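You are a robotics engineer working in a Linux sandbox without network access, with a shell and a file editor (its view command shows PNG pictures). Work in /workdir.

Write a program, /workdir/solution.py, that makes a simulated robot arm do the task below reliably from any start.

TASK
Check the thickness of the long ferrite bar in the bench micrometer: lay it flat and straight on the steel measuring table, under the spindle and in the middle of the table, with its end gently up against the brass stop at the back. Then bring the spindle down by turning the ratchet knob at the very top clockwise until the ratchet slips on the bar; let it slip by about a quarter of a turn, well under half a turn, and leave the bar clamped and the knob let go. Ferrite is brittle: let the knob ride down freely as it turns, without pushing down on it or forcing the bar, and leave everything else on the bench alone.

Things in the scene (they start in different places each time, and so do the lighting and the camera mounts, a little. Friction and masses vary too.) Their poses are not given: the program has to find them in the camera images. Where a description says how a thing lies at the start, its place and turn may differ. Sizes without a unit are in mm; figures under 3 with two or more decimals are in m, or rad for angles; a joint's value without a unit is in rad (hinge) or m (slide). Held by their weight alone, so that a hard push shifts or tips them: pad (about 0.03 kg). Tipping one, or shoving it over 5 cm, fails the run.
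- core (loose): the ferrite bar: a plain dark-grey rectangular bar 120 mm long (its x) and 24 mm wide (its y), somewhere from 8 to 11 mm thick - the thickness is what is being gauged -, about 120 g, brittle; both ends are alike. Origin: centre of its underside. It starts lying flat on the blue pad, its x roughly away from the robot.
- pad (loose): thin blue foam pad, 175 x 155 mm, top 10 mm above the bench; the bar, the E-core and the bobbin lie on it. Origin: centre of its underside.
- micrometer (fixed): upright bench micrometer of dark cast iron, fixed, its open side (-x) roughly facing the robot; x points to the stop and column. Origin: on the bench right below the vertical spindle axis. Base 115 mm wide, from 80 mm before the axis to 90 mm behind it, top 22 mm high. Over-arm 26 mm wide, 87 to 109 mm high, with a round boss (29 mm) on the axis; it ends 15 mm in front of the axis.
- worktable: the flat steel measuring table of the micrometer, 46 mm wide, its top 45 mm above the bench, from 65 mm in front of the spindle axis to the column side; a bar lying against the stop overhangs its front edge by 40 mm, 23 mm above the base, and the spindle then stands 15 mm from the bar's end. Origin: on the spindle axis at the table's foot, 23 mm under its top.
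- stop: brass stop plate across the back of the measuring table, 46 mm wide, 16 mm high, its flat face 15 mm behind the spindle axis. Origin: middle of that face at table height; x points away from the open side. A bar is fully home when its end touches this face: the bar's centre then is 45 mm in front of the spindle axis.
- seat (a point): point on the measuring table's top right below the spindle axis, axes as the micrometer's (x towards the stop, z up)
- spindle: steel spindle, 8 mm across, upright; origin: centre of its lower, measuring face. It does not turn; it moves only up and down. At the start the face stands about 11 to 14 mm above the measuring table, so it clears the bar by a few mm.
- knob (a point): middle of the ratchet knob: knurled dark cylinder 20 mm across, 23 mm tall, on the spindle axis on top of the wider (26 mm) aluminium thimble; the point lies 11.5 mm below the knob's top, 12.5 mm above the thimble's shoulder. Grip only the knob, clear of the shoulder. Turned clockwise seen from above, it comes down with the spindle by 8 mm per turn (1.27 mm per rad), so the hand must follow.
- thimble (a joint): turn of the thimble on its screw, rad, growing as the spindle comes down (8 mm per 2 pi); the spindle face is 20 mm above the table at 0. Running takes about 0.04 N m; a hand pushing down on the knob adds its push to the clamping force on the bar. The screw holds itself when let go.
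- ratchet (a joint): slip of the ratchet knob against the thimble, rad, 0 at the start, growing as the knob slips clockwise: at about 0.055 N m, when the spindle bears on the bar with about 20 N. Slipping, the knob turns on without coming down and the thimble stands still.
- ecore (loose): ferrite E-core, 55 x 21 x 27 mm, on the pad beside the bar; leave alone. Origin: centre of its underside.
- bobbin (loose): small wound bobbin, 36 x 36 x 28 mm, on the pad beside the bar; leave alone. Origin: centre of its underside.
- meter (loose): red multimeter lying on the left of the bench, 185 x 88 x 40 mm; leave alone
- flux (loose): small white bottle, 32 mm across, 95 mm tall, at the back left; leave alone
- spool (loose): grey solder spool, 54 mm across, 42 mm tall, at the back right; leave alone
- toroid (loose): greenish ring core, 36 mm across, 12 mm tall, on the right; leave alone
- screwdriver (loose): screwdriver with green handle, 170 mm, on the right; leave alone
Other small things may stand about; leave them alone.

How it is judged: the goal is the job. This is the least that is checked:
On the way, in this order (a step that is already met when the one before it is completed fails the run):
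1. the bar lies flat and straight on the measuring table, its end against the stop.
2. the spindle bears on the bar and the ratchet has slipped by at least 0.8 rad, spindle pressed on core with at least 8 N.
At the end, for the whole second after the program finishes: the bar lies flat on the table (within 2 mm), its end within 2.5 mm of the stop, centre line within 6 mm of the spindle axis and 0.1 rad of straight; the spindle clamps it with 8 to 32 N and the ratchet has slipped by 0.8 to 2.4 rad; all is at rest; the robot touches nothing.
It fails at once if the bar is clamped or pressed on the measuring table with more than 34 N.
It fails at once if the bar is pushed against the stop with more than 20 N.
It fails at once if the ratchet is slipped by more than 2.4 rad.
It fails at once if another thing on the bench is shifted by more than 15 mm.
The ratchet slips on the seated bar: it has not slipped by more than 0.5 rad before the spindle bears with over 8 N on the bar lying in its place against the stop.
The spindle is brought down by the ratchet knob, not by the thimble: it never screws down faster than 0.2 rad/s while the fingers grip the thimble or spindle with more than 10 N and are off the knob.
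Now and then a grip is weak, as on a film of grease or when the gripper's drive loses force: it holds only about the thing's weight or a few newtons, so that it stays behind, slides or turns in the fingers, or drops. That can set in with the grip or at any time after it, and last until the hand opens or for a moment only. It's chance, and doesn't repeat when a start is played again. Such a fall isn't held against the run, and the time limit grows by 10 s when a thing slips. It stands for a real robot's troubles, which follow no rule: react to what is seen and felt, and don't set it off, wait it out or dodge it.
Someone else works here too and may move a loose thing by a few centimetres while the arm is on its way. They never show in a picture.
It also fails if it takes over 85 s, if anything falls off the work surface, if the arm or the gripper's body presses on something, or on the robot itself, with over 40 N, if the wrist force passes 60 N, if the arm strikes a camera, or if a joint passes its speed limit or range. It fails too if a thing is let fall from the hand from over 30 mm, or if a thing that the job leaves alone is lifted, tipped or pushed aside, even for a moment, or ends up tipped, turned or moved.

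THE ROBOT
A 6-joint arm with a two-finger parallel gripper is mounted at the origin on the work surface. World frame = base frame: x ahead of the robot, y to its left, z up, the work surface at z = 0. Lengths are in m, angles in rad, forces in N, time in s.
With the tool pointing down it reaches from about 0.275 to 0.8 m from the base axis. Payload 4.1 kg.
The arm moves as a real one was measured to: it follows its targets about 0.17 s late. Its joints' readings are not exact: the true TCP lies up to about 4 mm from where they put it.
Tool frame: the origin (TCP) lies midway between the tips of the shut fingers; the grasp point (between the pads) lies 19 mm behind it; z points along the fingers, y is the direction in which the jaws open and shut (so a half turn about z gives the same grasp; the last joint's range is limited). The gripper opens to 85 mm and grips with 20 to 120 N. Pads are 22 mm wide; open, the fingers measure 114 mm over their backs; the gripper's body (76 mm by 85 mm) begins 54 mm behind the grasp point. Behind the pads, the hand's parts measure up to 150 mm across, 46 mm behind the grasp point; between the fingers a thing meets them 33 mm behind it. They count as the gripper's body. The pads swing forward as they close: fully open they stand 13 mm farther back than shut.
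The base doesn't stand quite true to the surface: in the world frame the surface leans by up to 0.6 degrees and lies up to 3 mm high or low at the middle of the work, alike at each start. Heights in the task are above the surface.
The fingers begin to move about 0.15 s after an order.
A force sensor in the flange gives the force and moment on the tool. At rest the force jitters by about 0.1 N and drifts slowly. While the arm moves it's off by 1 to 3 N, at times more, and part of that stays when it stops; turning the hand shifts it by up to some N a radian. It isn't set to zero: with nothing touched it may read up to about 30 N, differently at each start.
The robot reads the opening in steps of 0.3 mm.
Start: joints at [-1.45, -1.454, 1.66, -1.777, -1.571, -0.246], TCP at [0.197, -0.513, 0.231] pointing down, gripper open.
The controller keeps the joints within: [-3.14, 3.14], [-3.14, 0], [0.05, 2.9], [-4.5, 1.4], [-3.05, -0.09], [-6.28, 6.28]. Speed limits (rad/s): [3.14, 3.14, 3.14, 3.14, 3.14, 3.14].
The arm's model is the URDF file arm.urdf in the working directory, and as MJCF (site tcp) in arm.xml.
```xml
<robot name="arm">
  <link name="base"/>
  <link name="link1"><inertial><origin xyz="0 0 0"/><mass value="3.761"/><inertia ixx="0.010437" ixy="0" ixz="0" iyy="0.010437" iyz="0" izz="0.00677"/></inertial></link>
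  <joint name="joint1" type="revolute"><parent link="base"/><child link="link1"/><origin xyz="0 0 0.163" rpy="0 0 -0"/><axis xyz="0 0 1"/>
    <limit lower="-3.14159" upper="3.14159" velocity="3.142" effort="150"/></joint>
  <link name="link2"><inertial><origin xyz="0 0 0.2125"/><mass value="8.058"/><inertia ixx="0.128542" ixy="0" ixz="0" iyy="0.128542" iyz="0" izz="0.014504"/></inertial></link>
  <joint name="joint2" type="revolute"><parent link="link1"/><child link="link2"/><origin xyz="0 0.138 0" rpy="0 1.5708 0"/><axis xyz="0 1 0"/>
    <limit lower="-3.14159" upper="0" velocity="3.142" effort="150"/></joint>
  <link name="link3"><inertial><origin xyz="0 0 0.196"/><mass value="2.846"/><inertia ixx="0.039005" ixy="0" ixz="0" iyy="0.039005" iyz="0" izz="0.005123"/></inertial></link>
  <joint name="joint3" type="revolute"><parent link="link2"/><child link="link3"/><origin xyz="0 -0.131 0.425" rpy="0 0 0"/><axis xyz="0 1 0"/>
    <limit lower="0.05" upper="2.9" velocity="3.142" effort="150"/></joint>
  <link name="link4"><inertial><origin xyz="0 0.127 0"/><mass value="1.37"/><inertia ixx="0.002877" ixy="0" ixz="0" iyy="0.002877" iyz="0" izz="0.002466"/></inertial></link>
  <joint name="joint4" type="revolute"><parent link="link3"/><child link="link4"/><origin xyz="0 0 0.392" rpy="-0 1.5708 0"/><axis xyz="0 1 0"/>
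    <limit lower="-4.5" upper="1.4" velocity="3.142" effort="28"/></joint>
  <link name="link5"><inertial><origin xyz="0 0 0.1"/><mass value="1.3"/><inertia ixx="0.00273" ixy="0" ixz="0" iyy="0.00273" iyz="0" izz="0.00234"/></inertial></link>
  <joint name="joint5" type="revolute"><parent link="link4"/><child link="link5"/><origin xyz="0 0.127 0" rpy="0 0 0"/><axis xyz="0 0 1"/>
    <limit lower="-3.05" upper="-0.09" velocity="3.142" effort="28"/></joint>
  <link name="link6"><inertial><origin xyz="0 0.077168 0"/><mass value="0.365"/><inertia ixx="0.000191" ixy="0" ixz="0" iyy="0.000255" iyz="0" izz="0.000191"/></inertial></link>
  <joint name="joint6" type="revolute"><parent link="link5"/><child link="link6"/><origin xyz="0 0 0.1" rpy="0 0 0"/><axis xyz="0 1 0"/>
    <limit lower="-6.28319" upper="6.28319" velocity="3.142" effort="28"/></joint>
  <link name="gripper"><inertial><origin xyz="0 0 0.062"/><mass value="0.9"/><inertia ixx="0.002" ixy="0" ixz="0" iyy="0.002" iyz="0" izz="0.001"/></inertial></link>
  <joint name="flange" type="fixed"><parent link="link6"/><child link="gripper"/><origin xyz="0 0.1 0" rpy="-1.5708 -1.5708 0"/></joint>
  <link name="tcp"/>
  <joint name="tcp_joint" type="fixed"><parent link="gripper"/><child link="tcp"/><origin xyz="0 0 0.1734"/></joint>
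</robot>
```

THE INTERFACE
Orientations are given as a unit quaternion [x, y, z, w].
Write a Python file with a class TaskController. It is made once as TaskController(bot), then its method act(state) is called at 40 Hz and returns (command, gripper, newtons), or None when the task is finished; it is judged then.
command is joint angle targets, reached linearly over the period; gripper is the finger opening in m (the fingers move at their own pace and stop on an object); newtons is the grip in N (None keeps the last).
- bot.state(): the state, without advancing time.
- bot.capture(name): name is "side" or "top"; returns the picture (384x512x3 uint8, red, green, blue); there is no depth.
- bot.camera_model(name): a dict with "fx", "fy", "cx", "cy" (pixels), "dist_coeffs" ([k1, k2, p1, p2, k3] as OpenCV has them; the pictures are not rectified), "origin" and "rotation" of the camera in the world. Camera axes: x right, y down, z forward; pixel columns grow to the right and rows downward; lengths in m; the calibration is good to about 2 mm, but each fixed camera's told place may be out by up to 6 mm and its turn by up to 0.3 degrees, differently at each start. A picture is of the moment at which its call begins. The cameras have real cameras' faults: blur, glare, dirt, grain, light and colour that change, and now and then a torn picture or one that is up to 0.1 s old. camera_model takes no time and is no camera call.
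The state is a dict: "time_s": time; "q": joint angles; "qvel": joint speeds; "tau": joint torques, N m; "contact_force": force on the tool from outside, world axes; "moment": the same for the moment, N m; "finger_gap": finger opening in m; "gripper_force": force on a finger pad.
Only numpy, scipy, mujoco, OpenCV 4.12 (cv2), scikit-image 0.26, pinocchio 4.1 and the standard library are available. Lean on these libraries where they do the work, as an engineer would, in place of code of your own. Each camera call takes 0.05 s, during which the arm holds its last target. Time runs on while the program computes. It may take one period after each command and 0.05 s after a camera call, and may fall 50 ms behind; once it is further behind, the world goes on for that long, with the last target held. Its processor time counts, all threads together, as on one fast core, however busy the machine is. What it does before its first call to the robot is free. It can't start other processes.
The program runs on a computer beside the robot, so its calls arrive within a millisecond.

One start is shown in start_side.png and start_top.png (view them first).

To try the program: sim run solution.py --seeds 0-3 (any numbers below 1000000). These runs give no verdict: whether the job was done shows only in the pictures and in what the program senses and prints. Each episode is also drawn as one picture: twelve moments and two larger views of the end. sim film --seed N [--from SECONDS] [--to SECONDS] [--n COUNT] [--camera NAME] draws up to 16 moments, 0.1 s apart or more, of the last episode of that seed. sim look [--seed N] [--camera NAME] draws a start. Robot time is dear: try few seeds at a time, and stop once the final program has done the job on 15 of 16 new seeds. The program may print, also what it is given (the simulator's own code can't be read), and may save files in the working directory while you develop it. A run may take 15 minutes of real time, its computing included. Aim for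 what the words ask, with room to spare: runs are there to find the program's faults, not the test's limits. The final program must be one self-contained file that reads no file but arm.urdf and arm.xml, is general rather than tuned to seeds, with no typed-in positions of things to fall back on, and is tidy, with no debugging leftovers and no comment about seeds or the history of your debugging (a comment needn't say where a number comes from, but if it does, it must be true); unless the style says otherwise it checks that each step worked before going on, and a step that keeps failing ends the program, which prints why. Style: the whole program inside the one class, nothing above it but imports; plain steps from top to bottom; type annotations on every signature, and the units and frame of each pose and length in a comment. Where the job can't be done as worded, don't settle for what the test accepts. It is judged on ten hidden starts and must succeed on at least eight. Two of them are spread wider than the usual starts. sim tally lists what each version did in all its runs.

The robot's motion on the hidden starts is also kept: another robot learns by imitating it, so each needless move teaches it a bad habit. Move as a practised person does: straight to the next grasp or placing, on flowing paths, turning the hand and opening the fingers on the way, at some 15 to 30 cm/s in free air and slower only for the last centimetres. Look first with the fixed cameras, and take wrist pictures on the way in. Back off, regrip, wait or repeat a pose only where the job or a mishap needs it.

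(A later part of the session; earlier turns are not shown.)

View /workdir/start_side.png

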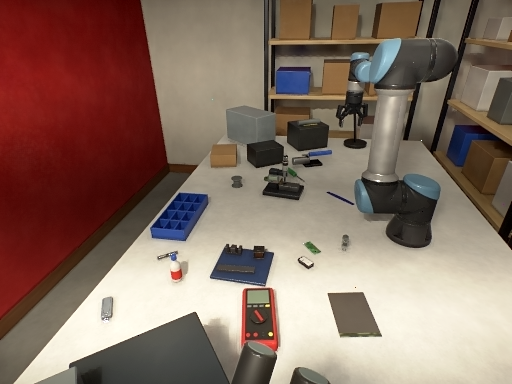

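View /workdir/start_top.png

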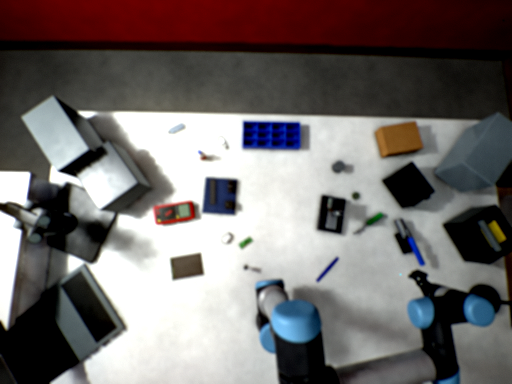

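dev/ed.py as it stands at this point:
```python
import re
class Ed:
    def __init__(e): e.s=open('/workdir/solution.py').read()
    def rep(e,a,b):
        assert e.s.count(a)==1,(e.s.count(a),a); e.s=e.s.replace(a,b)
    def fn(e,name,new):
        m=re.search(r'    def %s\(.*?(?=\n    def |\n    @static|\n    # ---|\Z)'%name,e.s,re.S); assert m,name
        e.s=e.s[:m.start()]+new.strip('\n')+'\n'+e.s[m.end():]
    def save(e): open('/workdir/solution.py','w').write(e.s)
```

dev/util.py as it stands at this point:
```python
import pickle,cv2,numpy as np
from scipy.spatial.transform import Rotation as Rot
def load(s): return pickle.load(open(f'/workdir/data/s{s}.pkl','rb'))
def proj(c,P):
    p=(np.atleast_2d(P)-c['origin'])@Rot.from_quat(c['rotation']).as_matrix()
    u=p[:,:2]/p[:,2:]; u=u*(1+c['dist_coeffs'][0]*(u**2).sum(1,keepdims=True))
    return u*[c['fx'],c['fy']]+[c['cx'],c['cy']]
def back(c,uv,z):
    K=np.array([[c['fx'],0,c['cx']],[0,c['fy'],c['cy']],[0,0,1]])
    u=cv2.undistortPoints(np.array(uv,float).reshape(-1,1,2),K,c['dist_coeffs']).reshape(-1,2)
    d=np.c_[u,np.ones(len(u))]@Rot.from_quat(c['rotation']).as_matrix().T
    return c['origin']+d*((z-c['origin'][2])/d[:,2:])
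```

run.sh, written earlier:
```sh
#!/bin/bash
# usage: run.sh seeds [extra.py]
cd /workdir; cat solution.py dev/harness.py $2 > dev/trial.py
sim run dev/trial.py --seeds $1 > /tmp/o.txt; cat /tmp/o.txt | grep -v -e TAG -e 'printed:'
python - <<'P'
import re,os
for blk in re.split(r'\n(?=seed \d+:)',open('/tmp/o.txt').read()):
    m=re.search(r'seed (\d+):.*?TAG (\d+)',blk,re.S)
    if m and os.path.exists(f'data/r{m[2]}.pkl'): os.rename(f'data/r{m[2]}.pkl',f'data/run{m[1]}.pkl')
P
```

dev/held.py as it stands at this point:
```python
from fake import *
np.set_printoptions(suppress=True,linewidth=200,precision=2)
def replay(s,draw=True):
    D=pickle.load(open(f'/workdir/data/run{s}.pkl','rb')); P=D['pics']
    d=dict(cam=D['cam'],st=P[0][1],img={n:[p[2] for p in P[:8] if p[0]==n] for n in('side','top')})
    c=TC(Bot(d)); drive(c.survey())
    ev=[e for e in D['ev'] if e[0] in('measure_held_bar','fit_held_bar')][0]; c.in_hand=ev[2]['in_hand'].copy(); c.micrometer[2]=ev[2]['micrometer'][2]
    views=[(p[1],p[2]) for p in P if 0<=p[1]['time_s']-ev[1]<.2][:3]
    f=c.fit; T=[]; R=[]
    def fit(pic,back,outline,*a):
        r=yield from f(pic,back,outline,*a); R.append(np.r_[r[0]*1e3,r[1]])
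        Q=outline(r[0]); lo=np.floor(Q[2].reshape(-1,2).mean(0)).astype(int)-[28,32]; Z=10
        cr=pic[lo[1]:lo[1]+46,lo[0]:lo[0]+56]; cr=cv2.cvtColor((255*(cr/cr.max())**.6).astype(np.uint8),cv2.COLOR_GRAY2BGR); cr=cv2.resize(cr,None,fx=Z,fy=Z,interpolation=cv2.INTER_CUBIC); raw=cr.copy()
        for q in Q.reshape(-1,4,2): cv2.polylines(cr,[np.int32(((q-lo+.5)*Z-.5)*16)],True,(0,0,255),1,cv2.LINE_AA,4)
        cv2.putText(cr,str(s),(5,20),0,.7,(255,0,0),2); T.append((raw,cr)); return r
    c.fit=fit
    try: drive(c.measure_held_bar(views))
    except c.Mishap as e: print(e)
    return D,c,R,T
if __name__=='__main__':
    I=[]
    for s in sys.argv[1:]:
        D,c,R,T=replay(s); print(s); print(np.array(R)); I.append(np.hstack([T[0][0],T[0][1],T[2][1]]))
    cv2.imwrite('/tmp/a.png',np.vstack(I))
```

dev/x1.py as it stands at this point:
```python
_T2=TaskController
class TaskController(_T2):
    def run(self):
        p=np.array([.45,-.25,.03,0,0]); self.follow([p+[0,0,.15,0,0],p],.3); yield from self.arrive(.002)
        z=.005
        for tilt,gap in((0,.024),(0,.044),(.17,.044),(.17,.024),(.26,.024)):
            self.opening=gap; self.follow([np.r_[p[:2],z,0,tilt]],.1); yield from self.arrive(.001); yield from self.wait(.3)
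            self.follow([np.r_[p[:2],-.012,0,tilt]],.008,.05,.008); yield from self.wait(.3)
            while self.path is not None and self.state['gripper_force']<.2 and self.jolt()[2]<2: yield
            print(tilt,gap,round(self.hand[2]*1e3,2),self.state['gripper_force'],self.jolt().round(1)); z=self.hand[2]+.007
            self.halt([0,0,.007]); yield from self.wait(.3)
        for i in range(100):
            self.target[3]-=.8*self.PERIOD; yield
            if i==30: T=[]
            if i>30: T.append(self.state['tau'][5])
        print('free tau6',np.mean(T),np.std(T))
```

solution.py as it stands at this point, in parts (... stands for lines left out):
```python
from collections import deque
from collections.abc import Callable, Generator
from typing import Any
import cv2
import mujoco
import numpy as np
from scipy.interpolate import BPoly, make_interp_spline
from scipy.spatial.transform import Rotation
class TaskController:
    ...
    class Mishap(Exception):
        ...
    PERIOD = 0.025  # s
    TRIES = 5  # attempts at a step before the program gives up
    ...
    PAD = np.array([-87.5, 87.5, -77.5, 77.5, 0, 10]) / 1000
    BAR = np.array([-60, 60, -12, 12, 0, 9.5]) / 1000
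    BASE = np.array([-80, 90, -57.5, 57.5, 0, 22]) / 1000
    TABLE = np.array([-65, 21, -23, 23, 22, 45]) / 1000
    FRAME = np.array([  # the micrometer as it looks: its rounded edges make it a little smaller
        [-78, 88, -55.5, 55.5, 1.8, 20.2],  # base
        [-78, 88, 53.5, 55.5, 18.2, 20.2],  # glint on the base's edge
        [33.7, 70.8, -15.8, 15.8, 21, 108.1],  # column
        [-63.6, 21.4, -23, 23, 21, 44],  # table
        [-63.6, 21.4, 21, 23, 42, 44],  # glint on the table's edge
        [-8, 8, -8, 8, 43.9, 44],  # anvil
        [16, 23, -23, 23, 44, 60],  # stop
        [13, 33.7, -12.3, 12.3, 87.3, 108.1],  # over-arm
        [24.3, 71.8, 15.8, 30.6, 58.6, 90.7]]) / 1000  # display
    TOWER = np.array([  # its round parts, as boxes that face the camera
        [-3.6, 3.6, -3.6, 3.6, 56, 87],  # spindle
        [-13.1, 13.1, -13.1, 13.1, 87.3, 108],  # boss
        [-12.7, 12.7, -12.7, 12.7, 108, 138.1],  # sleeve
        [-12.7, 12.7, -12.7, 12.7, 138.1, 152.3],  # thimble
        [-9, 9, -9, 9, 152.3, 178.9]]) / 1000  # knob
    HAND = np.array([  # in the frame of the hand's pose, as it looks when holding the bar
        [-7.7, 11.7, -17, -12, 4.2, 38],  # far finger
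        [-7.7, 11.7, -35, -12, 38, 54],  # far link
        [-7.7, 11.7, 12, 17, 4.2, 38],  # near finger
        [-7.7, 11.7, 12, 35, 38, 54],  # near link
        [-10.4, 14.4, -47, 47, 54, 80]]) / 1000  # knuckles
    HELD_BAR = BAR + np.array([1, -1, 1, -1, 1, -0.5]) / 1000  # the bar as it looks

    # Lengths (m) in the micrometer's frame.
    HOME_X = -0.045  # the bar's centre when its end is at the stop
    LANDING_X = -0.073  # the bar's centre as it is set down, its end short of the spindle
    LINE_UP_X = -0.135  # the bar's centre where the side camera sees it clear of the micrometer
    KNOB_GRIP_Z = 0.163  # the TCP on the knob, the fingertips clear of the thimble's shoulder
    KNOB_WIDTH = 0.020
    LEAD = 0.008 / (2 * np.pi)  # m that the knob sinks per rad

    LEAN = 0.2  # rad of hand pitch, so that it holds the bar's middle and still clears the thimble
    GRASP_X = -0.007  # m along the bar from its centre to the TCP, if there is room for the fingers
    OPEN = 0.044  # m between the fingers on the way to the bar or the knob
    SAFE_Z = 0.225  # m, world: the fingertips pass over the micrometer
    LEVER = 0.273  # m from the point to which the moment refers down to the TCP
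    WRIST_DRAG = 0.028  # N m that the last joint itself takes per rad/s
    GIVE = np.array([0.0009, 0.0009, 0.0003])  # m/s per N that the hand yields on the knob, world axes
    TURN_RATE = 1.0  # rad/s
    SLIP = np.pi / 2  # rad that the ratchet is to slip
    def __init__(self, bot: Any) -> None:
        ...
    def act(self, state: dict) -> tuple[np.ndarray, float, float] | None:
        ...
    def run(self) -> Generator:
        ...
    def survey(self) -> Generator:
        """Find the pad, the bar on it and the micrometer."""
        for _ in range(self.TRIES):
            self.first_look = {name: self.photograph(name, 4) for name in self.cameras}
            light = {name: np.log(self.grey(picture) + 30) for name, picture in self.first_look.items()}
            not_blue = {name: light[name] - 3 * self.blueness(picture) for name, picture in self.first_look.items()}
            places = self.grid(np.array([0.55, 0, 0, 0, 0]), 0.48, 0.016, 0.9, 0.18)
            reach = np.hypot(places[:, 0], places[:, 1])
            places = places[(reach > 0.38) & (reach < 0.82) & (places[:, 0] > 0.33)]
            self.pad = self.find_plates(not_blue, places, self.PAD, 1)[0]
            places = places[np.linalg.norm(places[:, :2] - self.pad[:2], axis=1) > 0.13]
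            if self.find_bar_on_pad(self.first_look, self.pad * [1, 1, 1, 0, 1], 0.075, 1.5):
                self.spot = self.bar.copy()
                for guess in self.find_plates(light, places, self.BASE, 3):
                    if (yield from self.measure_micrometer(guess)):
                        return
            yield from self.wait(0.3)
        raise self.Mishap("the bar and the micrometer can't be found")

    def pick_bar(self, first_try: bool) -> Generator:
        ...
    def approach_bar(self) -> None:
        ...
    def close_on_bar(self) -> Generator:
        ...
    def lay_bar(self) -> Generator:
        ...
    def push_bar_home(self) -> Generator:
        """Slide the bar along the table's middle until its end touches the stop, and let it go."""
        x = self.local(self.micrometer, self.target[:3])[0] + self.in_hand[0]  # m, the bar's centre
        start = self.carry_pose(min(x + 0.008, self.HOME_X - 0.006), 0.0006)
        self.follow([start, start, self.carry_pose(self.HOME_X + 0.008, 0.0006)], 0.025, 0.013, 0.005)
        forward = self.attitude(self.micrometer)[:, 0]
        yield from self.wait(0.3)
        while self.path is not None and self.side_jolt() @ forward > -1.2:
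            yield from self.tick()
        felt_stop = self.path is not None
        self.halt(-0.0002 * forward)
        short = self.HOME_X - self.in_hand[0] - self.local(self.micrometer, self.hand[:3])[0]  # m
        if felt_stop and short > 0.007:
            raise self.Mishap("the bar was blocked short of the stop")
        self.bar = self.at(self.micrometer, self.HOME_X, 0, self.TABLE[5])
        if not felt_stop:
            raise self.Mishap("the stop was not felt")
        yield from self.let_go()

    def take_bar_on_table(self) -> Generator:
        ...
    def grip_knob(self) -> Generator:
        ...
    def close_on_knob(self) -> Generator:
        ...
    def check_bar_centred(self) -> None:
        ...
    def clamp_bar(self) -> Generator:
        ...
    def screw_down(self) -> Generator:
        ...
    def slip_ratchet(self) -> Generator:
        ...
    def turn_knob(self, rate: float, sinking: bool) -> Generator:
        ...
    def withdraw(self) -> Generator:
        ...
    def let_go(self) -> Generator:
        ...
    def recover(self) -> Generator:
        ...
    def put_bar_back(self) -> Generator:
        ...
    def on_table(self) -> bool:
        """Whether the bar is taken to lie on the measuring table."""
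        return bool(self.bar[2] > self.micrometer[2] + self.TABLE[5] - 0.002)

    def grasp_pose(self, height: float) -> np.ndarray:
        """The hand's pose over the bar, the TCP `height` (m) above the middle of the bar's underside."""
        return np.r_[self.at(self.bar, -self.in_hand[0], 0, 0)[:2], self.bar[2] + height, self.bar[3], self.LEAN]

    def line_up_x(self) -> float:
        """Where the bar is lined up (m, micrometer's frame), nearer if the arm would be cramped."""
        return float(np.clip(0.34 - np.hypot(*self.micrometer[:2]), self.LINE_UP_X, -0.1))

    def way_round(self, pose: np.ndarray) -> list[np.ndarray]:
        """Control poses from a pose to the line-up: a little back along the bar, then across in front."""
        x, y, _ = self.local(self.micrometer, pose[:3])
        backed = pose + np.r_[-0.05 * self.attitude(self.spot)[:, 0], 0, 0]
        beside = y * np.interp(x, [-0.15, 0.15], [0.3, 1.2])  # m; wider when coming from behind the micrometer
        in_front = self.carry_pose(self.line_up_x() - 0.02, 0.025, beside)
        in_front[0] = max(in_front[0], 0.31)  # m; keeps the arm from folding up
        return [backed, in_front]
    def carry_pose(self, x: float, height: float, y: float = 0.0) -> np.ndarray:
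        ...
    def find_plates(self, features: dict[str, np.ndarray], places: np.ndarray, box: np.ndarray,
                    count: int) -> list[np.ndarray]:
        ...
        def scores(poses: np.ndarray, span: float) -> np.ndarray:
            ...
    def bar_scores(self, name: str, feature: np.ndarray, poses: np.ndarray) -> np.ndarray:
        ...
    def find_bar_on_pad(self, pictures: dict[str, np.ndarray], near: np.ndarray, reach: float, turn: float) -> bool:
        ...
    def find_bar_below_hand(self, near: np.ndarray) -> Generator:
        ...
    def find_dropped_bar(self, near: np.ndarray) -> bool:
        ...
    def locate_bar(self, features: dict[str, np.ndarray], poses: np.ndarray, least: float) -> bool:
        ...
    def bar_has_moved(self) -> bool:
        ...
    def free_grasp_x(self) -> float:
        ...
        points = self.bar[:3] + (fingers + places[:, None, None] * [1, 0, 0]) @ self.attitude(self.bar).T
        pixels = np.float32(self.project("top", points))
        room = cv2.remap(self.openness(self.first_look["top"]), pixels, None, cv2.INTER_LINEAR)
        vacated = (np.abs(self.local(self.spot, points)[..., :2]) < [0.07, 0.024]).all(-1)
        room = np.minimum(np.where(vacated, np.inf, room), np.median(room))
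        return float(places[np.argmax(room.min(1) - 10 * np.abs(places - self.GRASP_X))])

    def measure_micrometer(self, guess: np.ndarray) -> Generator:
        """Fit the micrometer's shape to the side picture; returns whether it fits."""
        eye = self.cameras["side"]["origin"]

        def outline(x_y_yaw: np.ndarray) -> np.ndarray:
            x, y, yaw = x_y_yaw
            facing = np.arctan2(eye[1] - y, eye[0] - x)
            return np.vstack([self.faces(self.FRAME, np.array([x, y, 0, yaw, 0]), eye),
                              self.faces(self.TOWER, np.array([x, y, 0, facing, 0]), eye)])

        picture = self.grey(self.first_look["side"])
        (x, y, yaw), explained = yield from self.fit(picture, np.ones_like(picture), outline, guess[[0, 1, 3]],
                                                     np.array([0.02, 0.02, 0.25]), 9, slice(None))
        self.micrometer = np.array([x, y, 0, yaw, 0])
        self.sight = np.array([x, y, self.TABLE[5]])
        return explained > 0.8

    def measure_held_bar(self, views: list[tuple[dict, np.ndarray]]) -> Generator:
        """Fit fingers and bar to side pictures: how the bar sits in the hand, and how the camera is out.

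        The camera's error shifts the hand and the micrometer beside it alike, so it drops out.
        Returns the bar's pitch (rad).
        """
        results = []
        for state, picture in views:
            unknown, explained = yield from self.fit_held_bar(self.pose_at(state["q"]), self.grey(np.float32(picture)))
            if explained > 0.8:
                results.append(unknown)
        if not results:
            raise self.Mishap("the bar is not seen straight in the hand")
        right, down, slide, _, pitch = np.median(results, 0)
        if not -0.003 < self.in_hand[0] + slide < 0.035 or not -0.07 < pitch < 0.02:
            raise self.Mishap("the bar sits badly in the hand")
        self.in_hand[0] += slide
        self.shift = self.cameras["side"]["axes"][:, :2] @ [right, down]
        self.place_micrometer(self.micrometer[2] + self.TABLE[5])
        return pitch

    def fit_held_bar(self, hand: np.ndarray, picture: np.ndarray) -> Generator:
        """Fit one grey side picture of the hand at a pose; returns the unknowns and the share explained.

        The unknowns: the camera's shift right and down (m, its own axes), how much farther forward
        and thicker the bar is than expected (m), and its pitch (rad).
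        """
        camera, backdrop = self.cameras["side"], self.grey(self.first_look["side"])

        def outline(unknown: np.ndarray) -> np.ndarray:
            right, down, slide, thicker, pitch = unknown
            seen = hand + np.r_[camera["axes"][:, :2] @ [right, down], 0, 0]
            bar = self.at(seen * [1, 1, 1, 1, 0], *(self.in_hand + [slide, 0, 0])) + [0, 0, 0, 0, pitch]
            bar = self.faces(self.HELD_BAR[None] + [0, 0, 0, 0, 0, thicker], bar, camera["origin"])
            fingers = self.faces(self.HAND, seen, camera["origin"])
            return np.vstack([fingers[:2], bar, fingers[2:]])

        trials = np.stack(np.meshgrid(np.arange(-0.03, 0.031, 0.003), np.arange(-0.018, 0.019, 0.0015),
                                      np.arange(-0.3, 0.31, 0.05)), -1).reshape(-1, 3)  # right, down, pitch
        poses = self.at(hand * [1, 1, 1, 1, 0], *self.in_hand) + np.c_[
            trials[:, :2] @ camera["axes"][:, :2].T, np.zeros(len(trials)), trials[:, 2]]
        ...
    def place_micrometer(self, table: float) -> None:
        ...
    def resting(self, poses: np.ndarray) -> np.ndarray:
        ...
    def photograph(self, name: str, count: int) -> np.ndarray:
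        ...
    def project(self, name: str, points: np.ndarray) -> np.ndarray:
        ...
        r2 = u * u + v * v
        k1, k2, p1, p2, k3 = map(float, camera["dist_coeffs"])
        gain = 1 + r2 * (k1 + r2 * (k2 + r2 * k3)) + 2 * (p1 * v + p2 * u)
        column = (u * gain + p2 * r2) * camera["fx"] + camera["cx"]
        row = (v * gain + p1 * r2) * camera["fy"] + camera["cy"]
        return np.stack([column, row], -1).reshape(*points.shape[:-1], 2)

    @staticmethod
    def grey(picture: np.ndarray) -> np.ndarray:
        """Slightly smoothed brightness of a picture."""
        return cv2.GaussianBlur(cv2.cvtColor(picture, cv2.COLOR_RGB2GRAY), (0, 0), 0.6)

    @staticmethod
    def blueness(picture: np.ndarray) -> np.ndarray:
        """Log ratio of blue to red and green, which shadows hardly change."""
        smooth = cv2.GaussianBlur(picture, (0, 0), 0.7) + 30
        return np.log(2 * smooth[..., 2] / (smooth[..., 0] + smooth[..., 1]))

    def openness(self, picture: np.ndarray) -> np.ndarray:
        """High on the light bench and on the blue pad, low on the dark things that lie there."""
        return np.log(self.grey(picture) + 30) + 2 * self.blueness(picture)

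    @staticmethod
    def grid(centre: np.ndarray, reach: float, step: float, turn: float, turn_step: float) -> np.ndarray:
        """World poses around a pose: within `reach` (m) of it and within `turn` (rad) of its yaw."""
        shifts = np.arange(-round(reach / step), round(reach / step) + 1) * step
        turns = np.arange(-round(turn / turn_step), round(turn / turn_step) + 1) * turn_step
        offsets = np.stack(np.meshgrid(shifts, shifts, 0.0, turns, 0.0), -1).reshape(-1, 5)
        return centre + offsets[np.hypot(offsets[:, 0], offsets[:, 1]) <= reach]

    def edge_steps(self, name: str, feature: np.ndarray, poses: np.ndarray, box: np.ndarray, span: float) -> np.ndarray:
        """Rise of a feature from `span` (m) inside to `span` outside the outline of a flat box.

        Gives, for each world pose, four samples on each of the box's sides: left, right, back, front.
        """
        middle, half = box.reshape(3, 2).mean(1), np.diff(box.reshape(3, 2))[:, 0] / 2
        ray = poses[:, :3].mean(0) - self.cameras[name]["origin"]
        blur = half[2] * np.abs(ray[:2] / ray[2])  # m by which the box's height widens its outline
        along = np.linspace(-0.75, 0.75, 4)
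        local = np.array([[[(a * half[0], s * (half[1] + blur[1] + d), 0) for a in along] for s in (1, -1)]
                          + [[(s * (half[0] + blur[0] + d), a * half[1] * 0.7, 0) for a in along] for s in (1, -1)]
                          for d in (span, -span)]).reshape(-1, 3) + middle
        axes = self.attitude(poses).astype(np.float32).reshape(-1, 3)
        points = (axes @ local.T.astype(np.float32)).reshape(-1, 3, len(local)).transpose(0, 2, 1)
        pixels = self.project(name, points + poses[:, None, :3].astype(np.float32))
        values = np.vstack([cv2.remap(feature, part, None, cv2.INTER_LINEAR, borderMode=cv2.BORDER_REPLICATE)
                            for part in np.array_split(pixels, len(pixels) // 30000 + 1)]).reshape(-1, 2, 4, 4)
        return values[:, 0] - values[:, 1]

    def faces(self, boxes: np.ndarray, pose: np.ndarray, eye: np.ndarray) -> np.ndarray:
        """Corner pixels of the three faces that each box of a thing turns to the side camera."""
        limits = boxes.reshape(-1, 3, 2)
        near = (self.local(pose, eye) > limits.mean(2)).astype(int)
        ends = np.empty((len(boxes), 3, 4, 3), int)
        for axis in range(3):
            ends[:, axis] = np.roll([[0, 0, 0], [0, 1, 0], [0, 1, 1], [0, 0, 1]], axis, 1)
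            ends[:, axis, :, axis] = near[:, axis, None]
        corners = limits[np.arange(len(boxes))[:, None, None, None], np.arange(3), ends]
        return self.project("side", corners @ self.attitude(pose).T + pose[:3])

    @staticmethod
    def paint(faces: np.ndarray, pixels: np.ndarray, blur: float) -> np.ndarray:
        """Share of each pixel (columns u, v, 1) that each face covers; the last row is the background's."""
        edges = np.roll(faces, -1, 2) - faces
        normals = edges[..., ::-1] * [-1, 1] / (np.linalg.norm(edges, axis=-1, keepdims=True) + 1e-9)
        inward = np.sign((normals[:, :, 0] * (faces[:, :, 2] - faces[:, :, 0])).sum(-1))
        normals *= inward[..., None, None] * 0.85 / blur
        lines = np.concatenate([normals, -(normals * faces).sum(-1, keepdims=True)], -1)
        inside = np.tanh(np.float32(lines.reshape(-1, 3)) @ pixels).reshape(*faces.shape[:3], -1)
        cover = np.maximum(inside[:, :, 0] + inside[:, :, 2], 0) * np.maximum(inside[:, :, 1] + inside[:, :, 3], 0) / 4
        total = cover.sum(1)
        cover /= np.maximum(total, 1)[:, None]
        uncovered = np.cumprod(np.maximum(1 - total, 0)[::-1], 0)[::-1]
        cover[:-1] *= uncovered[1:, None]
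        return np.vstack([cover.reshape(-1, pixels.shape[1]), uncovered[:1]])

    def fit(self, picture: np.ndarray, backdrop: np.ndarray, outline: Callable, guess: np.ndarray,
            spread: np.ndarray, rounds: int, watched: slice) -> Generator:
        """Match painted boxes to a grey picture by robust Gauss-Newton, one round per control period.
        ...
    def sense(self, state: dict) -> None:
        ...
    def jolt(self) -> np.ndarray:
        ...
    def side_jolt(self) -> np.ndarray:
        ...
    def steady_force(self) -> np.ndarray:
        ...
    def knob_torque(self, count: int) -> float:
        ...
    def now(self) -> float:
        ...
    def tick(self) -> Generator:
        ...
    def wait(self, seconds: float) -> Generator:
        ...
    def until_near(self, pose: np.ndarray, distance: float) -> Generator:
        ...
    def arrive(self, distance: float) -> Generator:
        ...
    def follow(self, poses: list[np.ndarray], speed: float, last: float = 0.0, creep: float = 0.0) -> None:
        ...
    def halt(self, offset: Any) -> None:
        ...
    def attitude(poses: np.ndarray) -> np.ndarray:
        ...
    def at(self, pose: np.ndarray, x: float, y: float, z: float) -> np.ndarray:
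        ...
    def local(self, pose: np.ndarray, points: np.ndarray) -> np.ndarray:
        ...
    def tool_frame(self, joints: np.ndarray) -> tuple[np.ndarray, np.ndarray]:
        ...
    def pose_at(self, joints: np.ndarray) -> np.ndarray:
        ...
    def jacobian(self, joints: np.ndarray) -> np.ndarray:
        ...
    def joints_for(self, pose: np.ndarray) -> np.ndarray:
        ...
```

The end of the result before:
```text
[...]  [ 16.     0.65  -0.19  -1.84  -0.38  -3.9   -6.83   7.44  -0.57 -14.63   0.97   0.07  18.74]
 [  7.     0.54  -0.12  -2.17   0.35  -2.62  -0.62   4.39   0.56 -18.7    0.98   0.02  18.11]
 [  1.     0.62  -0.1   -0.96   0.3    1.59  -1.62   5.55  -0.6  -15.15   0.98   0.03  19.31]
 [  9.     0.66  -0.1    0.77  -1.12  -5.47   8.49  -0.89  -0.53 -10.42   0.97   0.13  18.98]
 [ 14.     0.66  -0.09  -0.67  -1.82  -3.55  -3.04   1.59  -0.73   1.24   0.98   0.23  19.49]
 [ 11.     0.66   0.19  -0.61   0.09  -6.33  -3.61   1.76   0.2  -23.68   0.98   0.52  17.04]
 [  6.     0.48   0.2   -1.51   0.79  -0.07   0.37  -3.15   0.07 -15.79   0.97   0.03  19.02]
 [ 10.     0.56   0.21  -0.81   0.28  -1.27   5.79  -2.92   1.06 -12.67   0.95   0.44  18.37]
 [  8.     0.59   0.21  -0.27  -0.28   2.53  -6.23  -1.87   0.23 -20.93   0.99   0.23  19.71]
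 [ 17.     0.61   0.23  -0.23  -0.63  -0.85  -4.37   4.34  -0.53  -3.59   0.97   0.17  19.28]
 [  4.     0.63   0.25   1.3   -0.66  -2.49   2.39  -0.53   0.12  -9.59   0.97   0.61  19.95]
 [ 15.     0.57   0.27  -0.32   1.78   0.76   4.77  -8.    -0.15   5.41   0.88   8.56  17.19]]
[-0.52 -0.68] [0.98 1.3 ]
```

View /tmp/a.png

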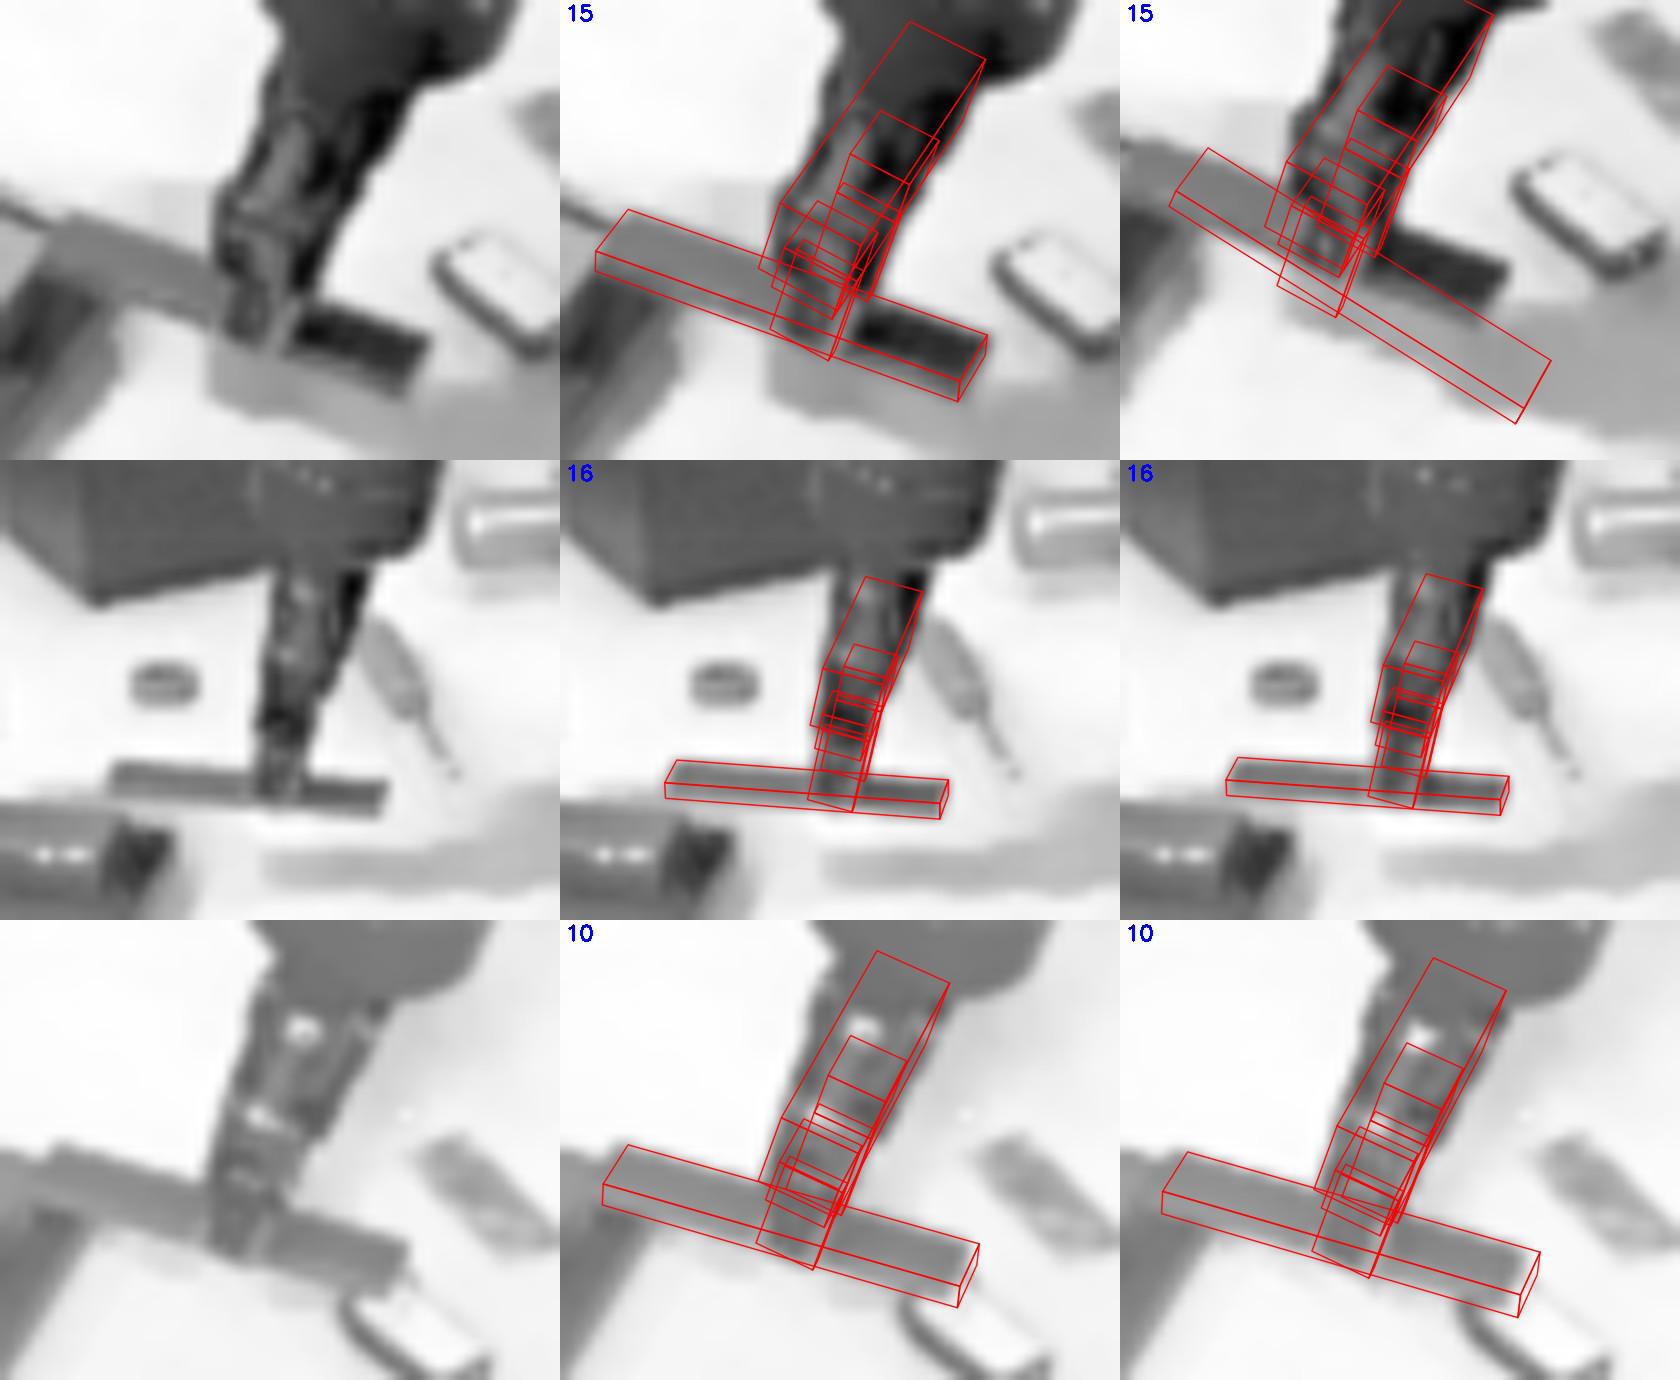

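```bash
cd /workdir; python - <<'E'
import sys; sys.path.insert(0,'dev')
from ed import *
e=Ed()
e.rep('''    HELD_BAR = BAR + np.array([1, -1, 1, -1, 1, -0.5]) / 1000  # the bar as it looks
''','''    HELD_BAR = np.array([  # the bar as it looks, in halves because the hand may shade one
        [0, 59, -11, 11, 1.3, 9],
        [-59, 0, -11, 11, 1.3, 9]]) / 1000
''')
e.fn('measure_held_bar','''
    def measure_held_bar(self, views: list[tuple[dict, np.ndarray]]) -> Generator:
        """Fit fingers and bar to side pictures: how the bar sits in the hand, and how the camera is out.

        The camera's error shifts the hand and the micrometer beside it alike, so it drops out.
        Returns the bar's pitch (rad).
        """
        camera, backdrop = self.cameras["side"], self.grey(self.first_look["side"])

        def outline(unknown: np.ndarray) -> np.ndarray:
            """Unknown: the camera's shift right and down, the bar's slide and extra thickness (m), its pitch."""
            seen = hand + np.r_[camera["axes"][:, :2] @ unknown[:2], 0, 0]
            bar = self.at(seen * [1, 1, 1, 1, 0], *(self.in_hand + [unknown[2], 0, 0])) + [0, 0, 0, 0, unknown[4]]
            bar = self.faces(self.HELD_BAR + [0, 0, 0, 0, 0, unknown[3]], bar)
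            fingers = self.faces(self.HAND, seen)
            return np.vstack([fingers[:2], bar, fingers[2:]])

        starts = [np.array([0, down, slide, 0, 0])
                  for down in np.linspace(-0.012, 0.012, 7) for slide in np.linspace(-0.027, 0.027, 7)]
        spread, fits = np.array([0.006, 0.006, 0.015, 0.001, 0.1]), []
        for state, picture in views:
            hand = self.pose_at(state["q"])
            unknown, explained = yield from self.fit(self.grey(np.float32(picture)), backdrop, outline, slice(2, 5),
                                                     fits[-1:] or starts, np.zeros(5), spread, 3 if fits else 9)
            if explained > 0.88:
                fits.append(unknown)
        if not fits:
            raise self.Mishap("the bar is not seen straight in the hand")
        right, down, slide, _, pitch = np.median(fits, 0)
        self.in_hand[0] += slide
        if not -0.003 < self.in_hand[0] < 0.035 or not -0.07 < pitch < 0.02:
            raise self.Mishap("the bar sits badly in the hand")
        self.shift = camera["axes"][:, :2] @ [right, down]
        self.place_micrometer(self.micrometer[2] + self.TABLE[5])
        return pitch
''')
e.fn('fit_held_bar','@@'); e.rep('\n@@\n','')
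e.fn('measure_micrometer','''
    def measure_micrometer(self, guess: np.ndarray) -> Generator:
        """Fit the micrometer's shape to the side picture, starting from a pose; returns whether it fits."""
        eye = self.cameras["side"]["origin"]

        def outline(x_y_yaw: np.ndarray) -> np.ndarray:
            x, y, yaw = x_y_yaw
            facing = np.arctan2(eye[1] - y, eye[0] - x)
            return np.vstack([self.faces(self.FRAME, np.array([x, y, 0, yaw, 0])),
                              self.faces(self.TOWER, np.array([x, y, 0, facing, 0]))])

        picture, start = self.grey(self.first_look["side"]), guess[[0, 1, 3]]
        (x, y, yaw), explained = yield from self.fit(picture, np.ones_like(picture), outline, slice(None),
                                                     [start], start, np.array([0.02, 0.02, 0.25]), 9)
        self.micrometer = np.array([x, y, 0, yaw, 0])
        self.sight = np.array([x, y, self.TABLE[5]])
        return explained > 0.8
''')
e.rep("def faces(self, boxes: np.ndarray, pose: np.ndarray, eye: np.ndarray)","def faces(self, boxes: np.ndarray, pose: np.ndarray)")
e.rep("self.local(pose, eye) > limits",'self.local(pose, self.cameras["side"]["origin"]) > limits')
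e.fn('fit','''
    @staticmethod
    def patch(faces: np.ndarray, picture: np.ndarray, backdrop: np.ndarray) -> tuple[np.ndarray, ...]:
        """The pixels on and round some faces, their greys, and the backdrop there under patchy lights."""
        mask = np.zeros(picture.shape, np.uint8)
        for face in faces.reshape(-1, 4, 2):
            cv2.fillConvexPoly(mask, np.int32(face.round()), 1)
        v, u = np.nonzero(cv2.dilate(mask, cv2.getStructuringElement(cv2.MORPH_ELLIPSE, (9, 9))))
        across, down = (np.maximum(1 - np.abs(w - np.arange(w.min(), w.max() + 16, 16)[:, None]) / 16, 0)
                        for w in (u, v))
        lights = np.vstack([np.ones(len(u)), 0.3 * (across[:, None] * down).reshape(-1, len(u))])
        return np.float32([u, v, np.ones_like(u)]), picture[v, u], lights * backdrop[v, u] / backdrop[v, u].mean()

    @staticmethod
    def shade(cover: np.ndarray, lights: np.ndarray, weight: np.ndarray) -> tuple[np.ndarray, np.ndarray]:
        """The layers that a painting is mixed from, and the matrix that finds a picture's best mix of them."""
        layers = np.vstack([cover[:-1], lights * cover[-1]])
        weighted = layers * weight
        return layers, np.linalg.inv(weighted @ layers.T + 0.01 * np.eye(len(layers))) @ weighted

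    def fit(self, picture: np.ndarray, backdrop: np.ndarray, outline: Callable, watched: slice,
            starts: list[np.ndarray], expected: np.ndarray, spread: np.ndarray, rounds: int) -> Generator:
        """Match painted boxes to a grey side picture by robust Gauss-Newton, one round per control period.

        Each face gets the grey that suits it best; only pixels near the `watched` boxes count. The search
        begins at the best of `starts`. Returns the outline's parameters, held to `expected` within about
        `spread`, and the share of the picture's variance that they explain.
        """
        outlines, misfits = [outline(start) for start in starts], []
        pixels, seen, lights = self.patch(np.array([faces[watched] for faces in outlines]), picture, backdrop)
        for number, faces in enumerate(outlines):
            if number % 10 == 0:
                yield from self.tick()
            layers, solver = self.shade(self.paint(faces, pixels, 1.0), lights, np.ones(len(seen)))
            misfits.append(np.abs(seen - solver @ seen @ layers).sum())
        value = np.r_[starts[np.argmin(misfits)], 1.1 if rounds > 3 else 0.65]  # the last is the blur, in pixels
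        expected, spread = np.r_[expected, 0.7], np.r_[spread, 0.5]
        for number in range(rounds):
            faces = outline(value[:-1])
            if number % 3 == 0:
                pixels, seen, lights = self.patch(faces[watched], picture, backdrop)
                weight = np.ones(len(seen))
            cover = self.paint(faces, pixels, value[-1])
            for _ in range(2):
                layers, solver = self.shade(cover, lights, weight)
                greys = solver @ seen
                error = seen - greys @ layers
                noise = np.median(error ** 2) + 1
                weight = 1 / (1 + error ** 2 / (12 * noise))
            count, slopes = len(cover) - 1, []
            for nudged in value + np.diag(spread / 50):
                change = self.paint(outline(nudged[:-1]), pixels, nudged[-1]) - cover
                slopes.append(50 * (greys[:count] @ change[:-1] + greys[count:] @ lights * change[-1]))
            slopes = slopes - slopes @ solver.T @ layers
            weighted = slopes * weight / (8 * noise)
            move = np.linalg.solve(weighted @ slopes.T + np.eye(len(value)),
                                   weighted @ error + (expected - value) / spread)
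            value = value + 1.3 * spread * move / max(1, 2 * np.abs(move).max())
            value[-1] = np.clip(value[-1], 0.4, 2)
            yield from self.tick()
        return value[:-1], 1 - np.mean(error ** 2) / seen.var()
''')
e.fn('line_up_x','''
    def line_up_x(self) -> float:
        """Where the side camera sees the held bar clear of the micrometer (m, its frame), within the arm's reach."""
        eye = self.local(self.micrometer, self.cameras["side"]["origin"])
        clear = self.LINE_UP_X + 0.05 * min(eye[0], 0) / eye[2]
        return float(np.clip(0.34 - np.hypot(*self.micrometer[:2]), clear, -0.1))
''')
e.rep("    LINE_UP_X = -0.135  # the bar's centre where the side camera sees it clear of the micrometer","    LINE_UP_X = -0.135  # the bar's centre when its end is just in front of the table")
e.rep("0.025, 0.013, 0.005)","0.014, 0.012, 0.005)")
e.save()
E
cat > /tmp/fix.py <<'E'
s=open('/workdir/dev/held.py').read()
s=s.replace("lo=np.floor(Q[2].reshape(-1,2).mean(0))","lo=np.floor(Q[2:4].reshape(-1,2).mean(0))"); open('/workdir/dev/held.py','w').write(s)
E
python /tmp/fix.py; OMP_NUM_THREADS=1 python dev/replay.py 1 4 5 6 7 8 9 10 11 12 13 14 15 16 17 18;  python dev/held.py 15 10 2
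```

View /tmp/a.png

```text
seed x y  ex ey  right down slide thick pitch expl ptp ms
[[ 12.     0.52  -0.25  -1.66  -3.25  -4.02  -2.94   0.27  -0.46  -7.98   0.98   0.05  14.22]
 [ 18.     0.58  -0.22  -0.23  -1.17  -0.37   5.41   0.25  -0.12  -4.24   0.98   0.26  13.7 ]
 [ 13.     0.59  -0.22  -0.29  -2.33   2.49  -2.32   0.98   0.05  -7.58   0.99   0.12  13.98]
 [  5.     0.64  -0.2    1.02  -1.8   -0.49  -0.72   0.97  -0.99  -0.32   0.98   0.16  13.71]
 [ 16.     0.65  -0.19  -1.85  -0.14  -3.92  -6.6    7.41  -0.41 -11.56   0.97   0.08  13.48]
 [  7.     0.54  -0.12  -2.26   0.66  -2.57  -0.37   4.4    0.83 -16.03   0.98   0.13  13.4 ]
 [  1.     0.62  -0.1   -1.04   0.95   1.7   -1.4    5.77  -0.29 -16.89   0.98   0.02  13.25]
 [  9.     0.66  -0.1    0.77  -0.33  -5.54   8.71  -0.8   -0.3   -6.15   0.98   0.15  14.99]
 [ 14.     0.66  -0.09  -0.73  -1.24  -3.52  -2.72   1.89  -0.44   7.34   0.98   0.24  14.21]
 [ 11.     0.66   0.19  -0.58   0.02  -6.34  -3.53   1.75   0.27 -21.1    0.97   0.44  14.08]
 [  6.     0.48   0.2   -1.64   1.51  -0.38   0.71  -3.66   0.65 -17.32   0.98   0.05  14.42]
 [ 10.     0.56   0.21  -0.78   0.17  -1.26   5.79   2.06   0.97  -7.8    0.98   0.34  12.98]
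 [  8.     0.59   0.21   0.05   0.09   2.21  -5.98  -2.1    0.54 -20.1    0.99   0.19  13.53]
 [ 17.     0.61   0.23  -0.53  -0.24  -0.81  -3.96   4.33  -0.02  -3.09   0.97   0.37  14.  ]
 [  4.     0.63   0.25   1.22  -0.52  -2.48   2.53  -0.33   0.52  -7.32   0.97   0.31  14.33]
 [ 15.     0.57   0.27  -0.64   1.43   1.13   4.65   3.85   0.74   6.44   0.96   0.35  13.64]]
[-0.57 -0.39] [0.97 1.27]
15
[[1.13 4.99 3.85 1.05 7.26 0.96]
 [1.29 4.64 3.99 0.4  6.44 0.96]
 [1.05 4.65 3.49 0.74 1.19 0.97]]
10
[[-1.36  5.64  2.06  0.75 -9.91  0.98]
 [-1.12  5.98  2.16  1.26 -5.99  0.98]
 [-1.26  5.79  1.91  0.97 -7.8   0.98]]
2
[[ -9.2    3.6    0.49   0.52  -8.36   0.98]
 [ -9.61   3.65   0.09   0.76 -10.94   0.98]
 [ -9.57   3.68   0.05   0.79 -10.46   0.98]]
```

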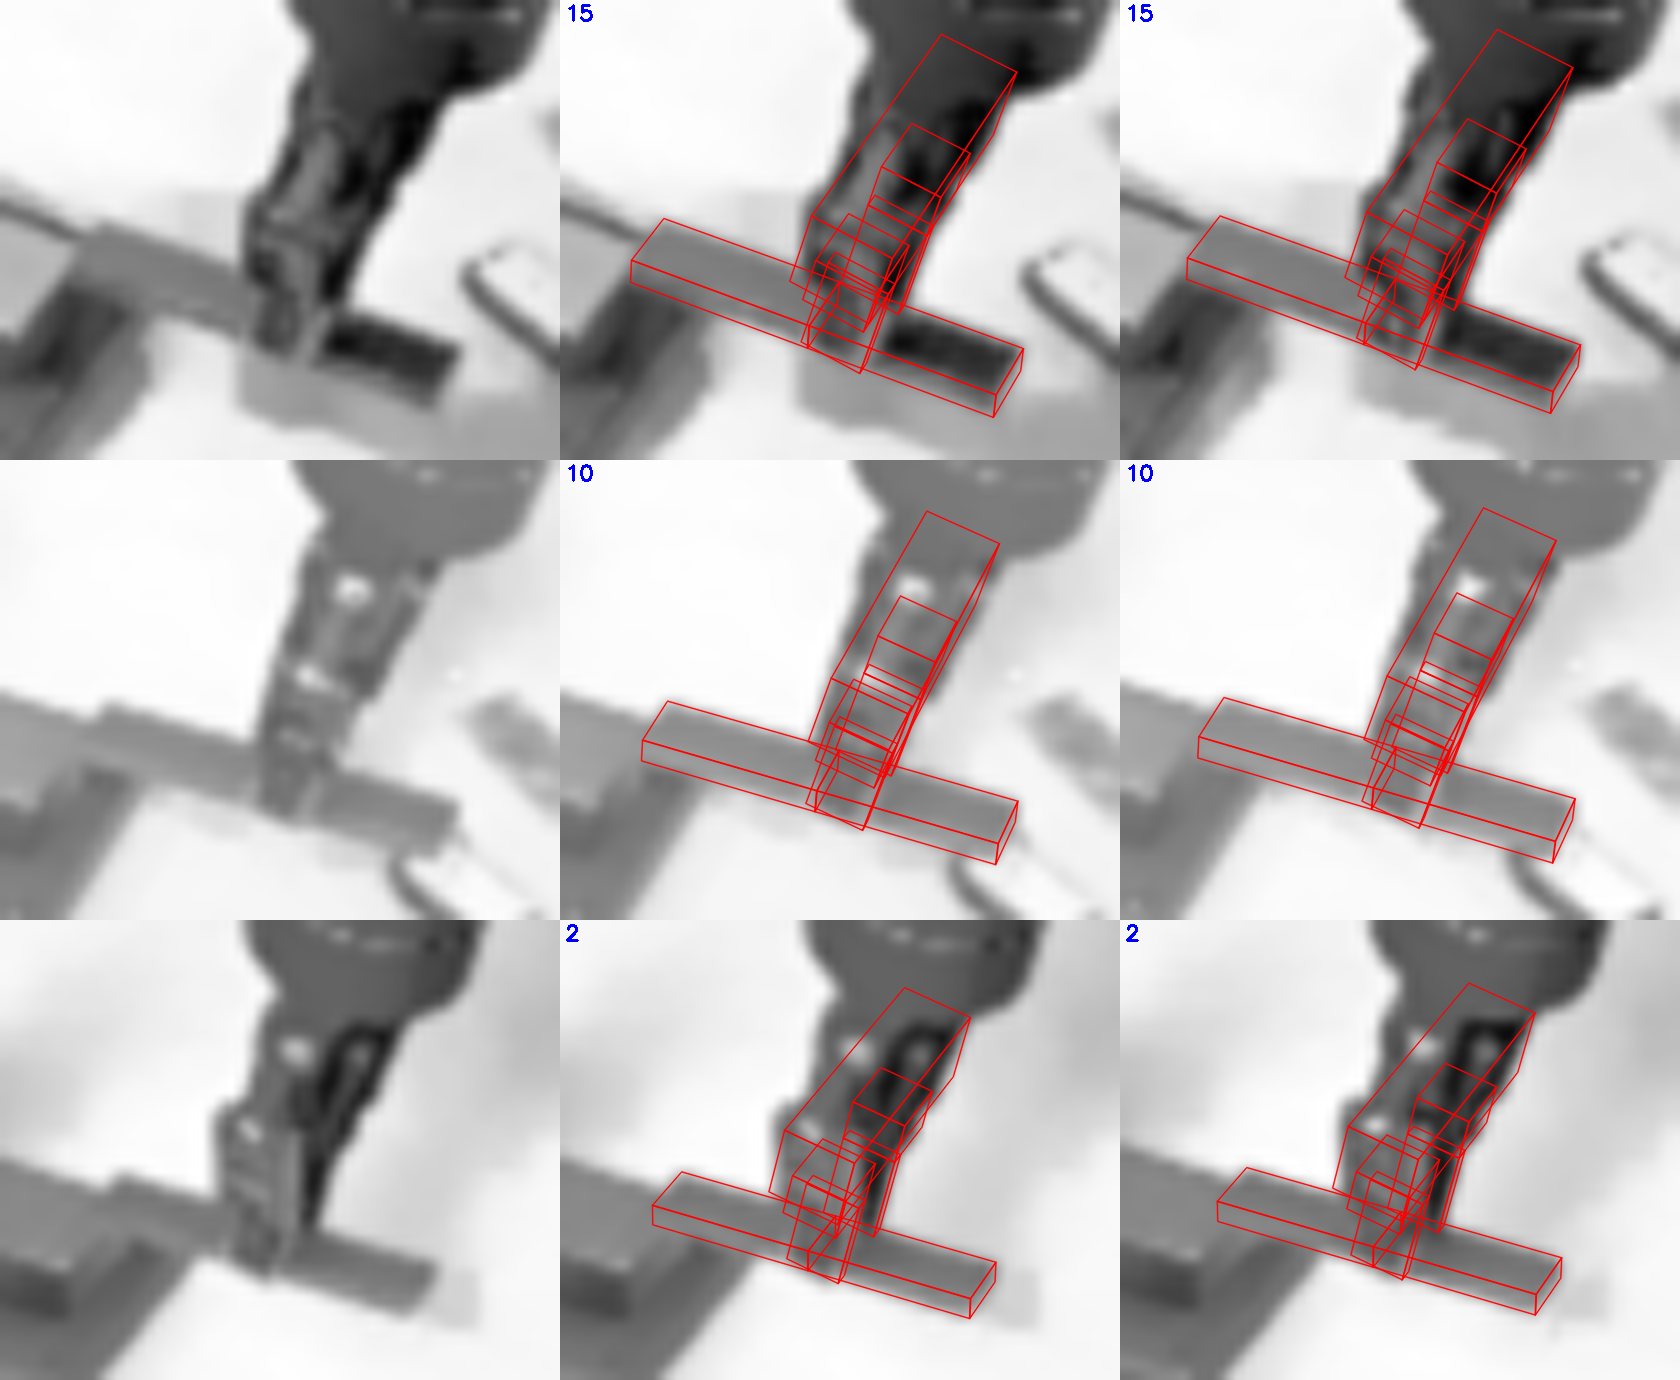

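```bash
cd /workdir; sed -i 's/not -0.07 < pitch < 0.02/not -0.07 < pitch < 0.03/' solution.py; cat > dev/mk.py <<'E'
import sys; sys.path.insert(0,'/workdir/dev')
from util import *
cases={}
for a in sys.argv[1:]:
    s,tag,dt,dur,gap=a.split(','); cases['%08d'%int(abs(load(s)['cam']['top']['origin'][0])*1e8)]=(tag,float(dt),float(dur),float(gap))
open('/workdir/dev/x2.py','w').write(f'''
_T2=TaskController
class TaskController(_T2):
    _every=100
    _t0=None; _done=False
    def _hook(self,r):
        tag,dt,dur,gap={cases!r}[self._tag]; t=self.state['time_s']
        if self._t0 is None and tag in self._stack(): self._t0=t+dt
        if tag=='moved' and self._t0 is None and self._last=='measure_micrometer': pass
        if self._t0 is not None and not self._done and t>self._t0:
            if t>self._t0+dur or r[1]>.04: self._done=True
            else: return r[0],gap,r[2]
        return r
    def survey(self):
        yield from super().survey()
        tag,dx,dy,da={cases!r}[self._tag]
        if tag=='moved': self.bar=self.bar+[dx,dy,0,da,0]; print('true',self.spot.round(4)); self.spot=self.bar.copy()
''')
E
python dev/mk.py 19,lay_bar,1.2,0.15,0.028 20,measure_held_bar,0.1,0.15,0.028 21,push_bar_home,0.0,0.2,0.028 22,screw_down,1.0,9,0.0215; dev/run.sh 19-22 dev/x2.py
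```

```text
seed 19: ran (30.47 s, 0.42 s of it while the program computed)
  peaks (forces smoothed over 0.04 s; joint_speed as a share of its limit): {'wrist_N': 16.07, 'joint_speed': 0.32}
    Trying again: the bar slipped in the fingers.
seed 20: ran (33.57 s, 1.3 s of it while the program computed)
  peaks (forces smoothed over 0.04 s; joint_speed as a share of its limit): {'wrist_N': 38.58, 'joint_speed': 0.35}
    Trying again: the bar slipped in the fingers.
    Trying again: the fingers did not come down beside the bar.
    Trying again: the fingers did not come down beside the bar.
    Trying again: the fingers did not come down beside the bar.
    Giving up: the fingers did not come down beside the bar.
seed 21: ran (50.19 s, 0.59 s of it while the program computed)
  peaks (forces smoothed over 0.04 s; joint_speed as a share of its limit): {'wrist_N': 11.03, 'joint_speed': 0.63}
    Trying again: the bar was blocked short of the stop.
    Trying again: the bar has to be laid down where it can be gripped better.
    Gripping the knob anew: the fingers slide on the knob.
seed 22: ran (26.07 s, 0.22 s of it while the program computed)
  peaks (forces smoothed over 0.04 s; joint_speed as a share of its limit): {'wrist_N': 4.68, 'joint_speed': 0.54}
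    Gripping the knob anew: the grip on the knob is weak.
seed 19 drawn, picture: /workdir/pics/film_57_19.png
seed 20 drawn, picture: /workdir/pics/film_57_20.png
seed 21 drawn, picture: /workdir/pics/film_57_21.png
seed 22 drawn, picture: /workdir/pics/film_57_22.png
4 run
```

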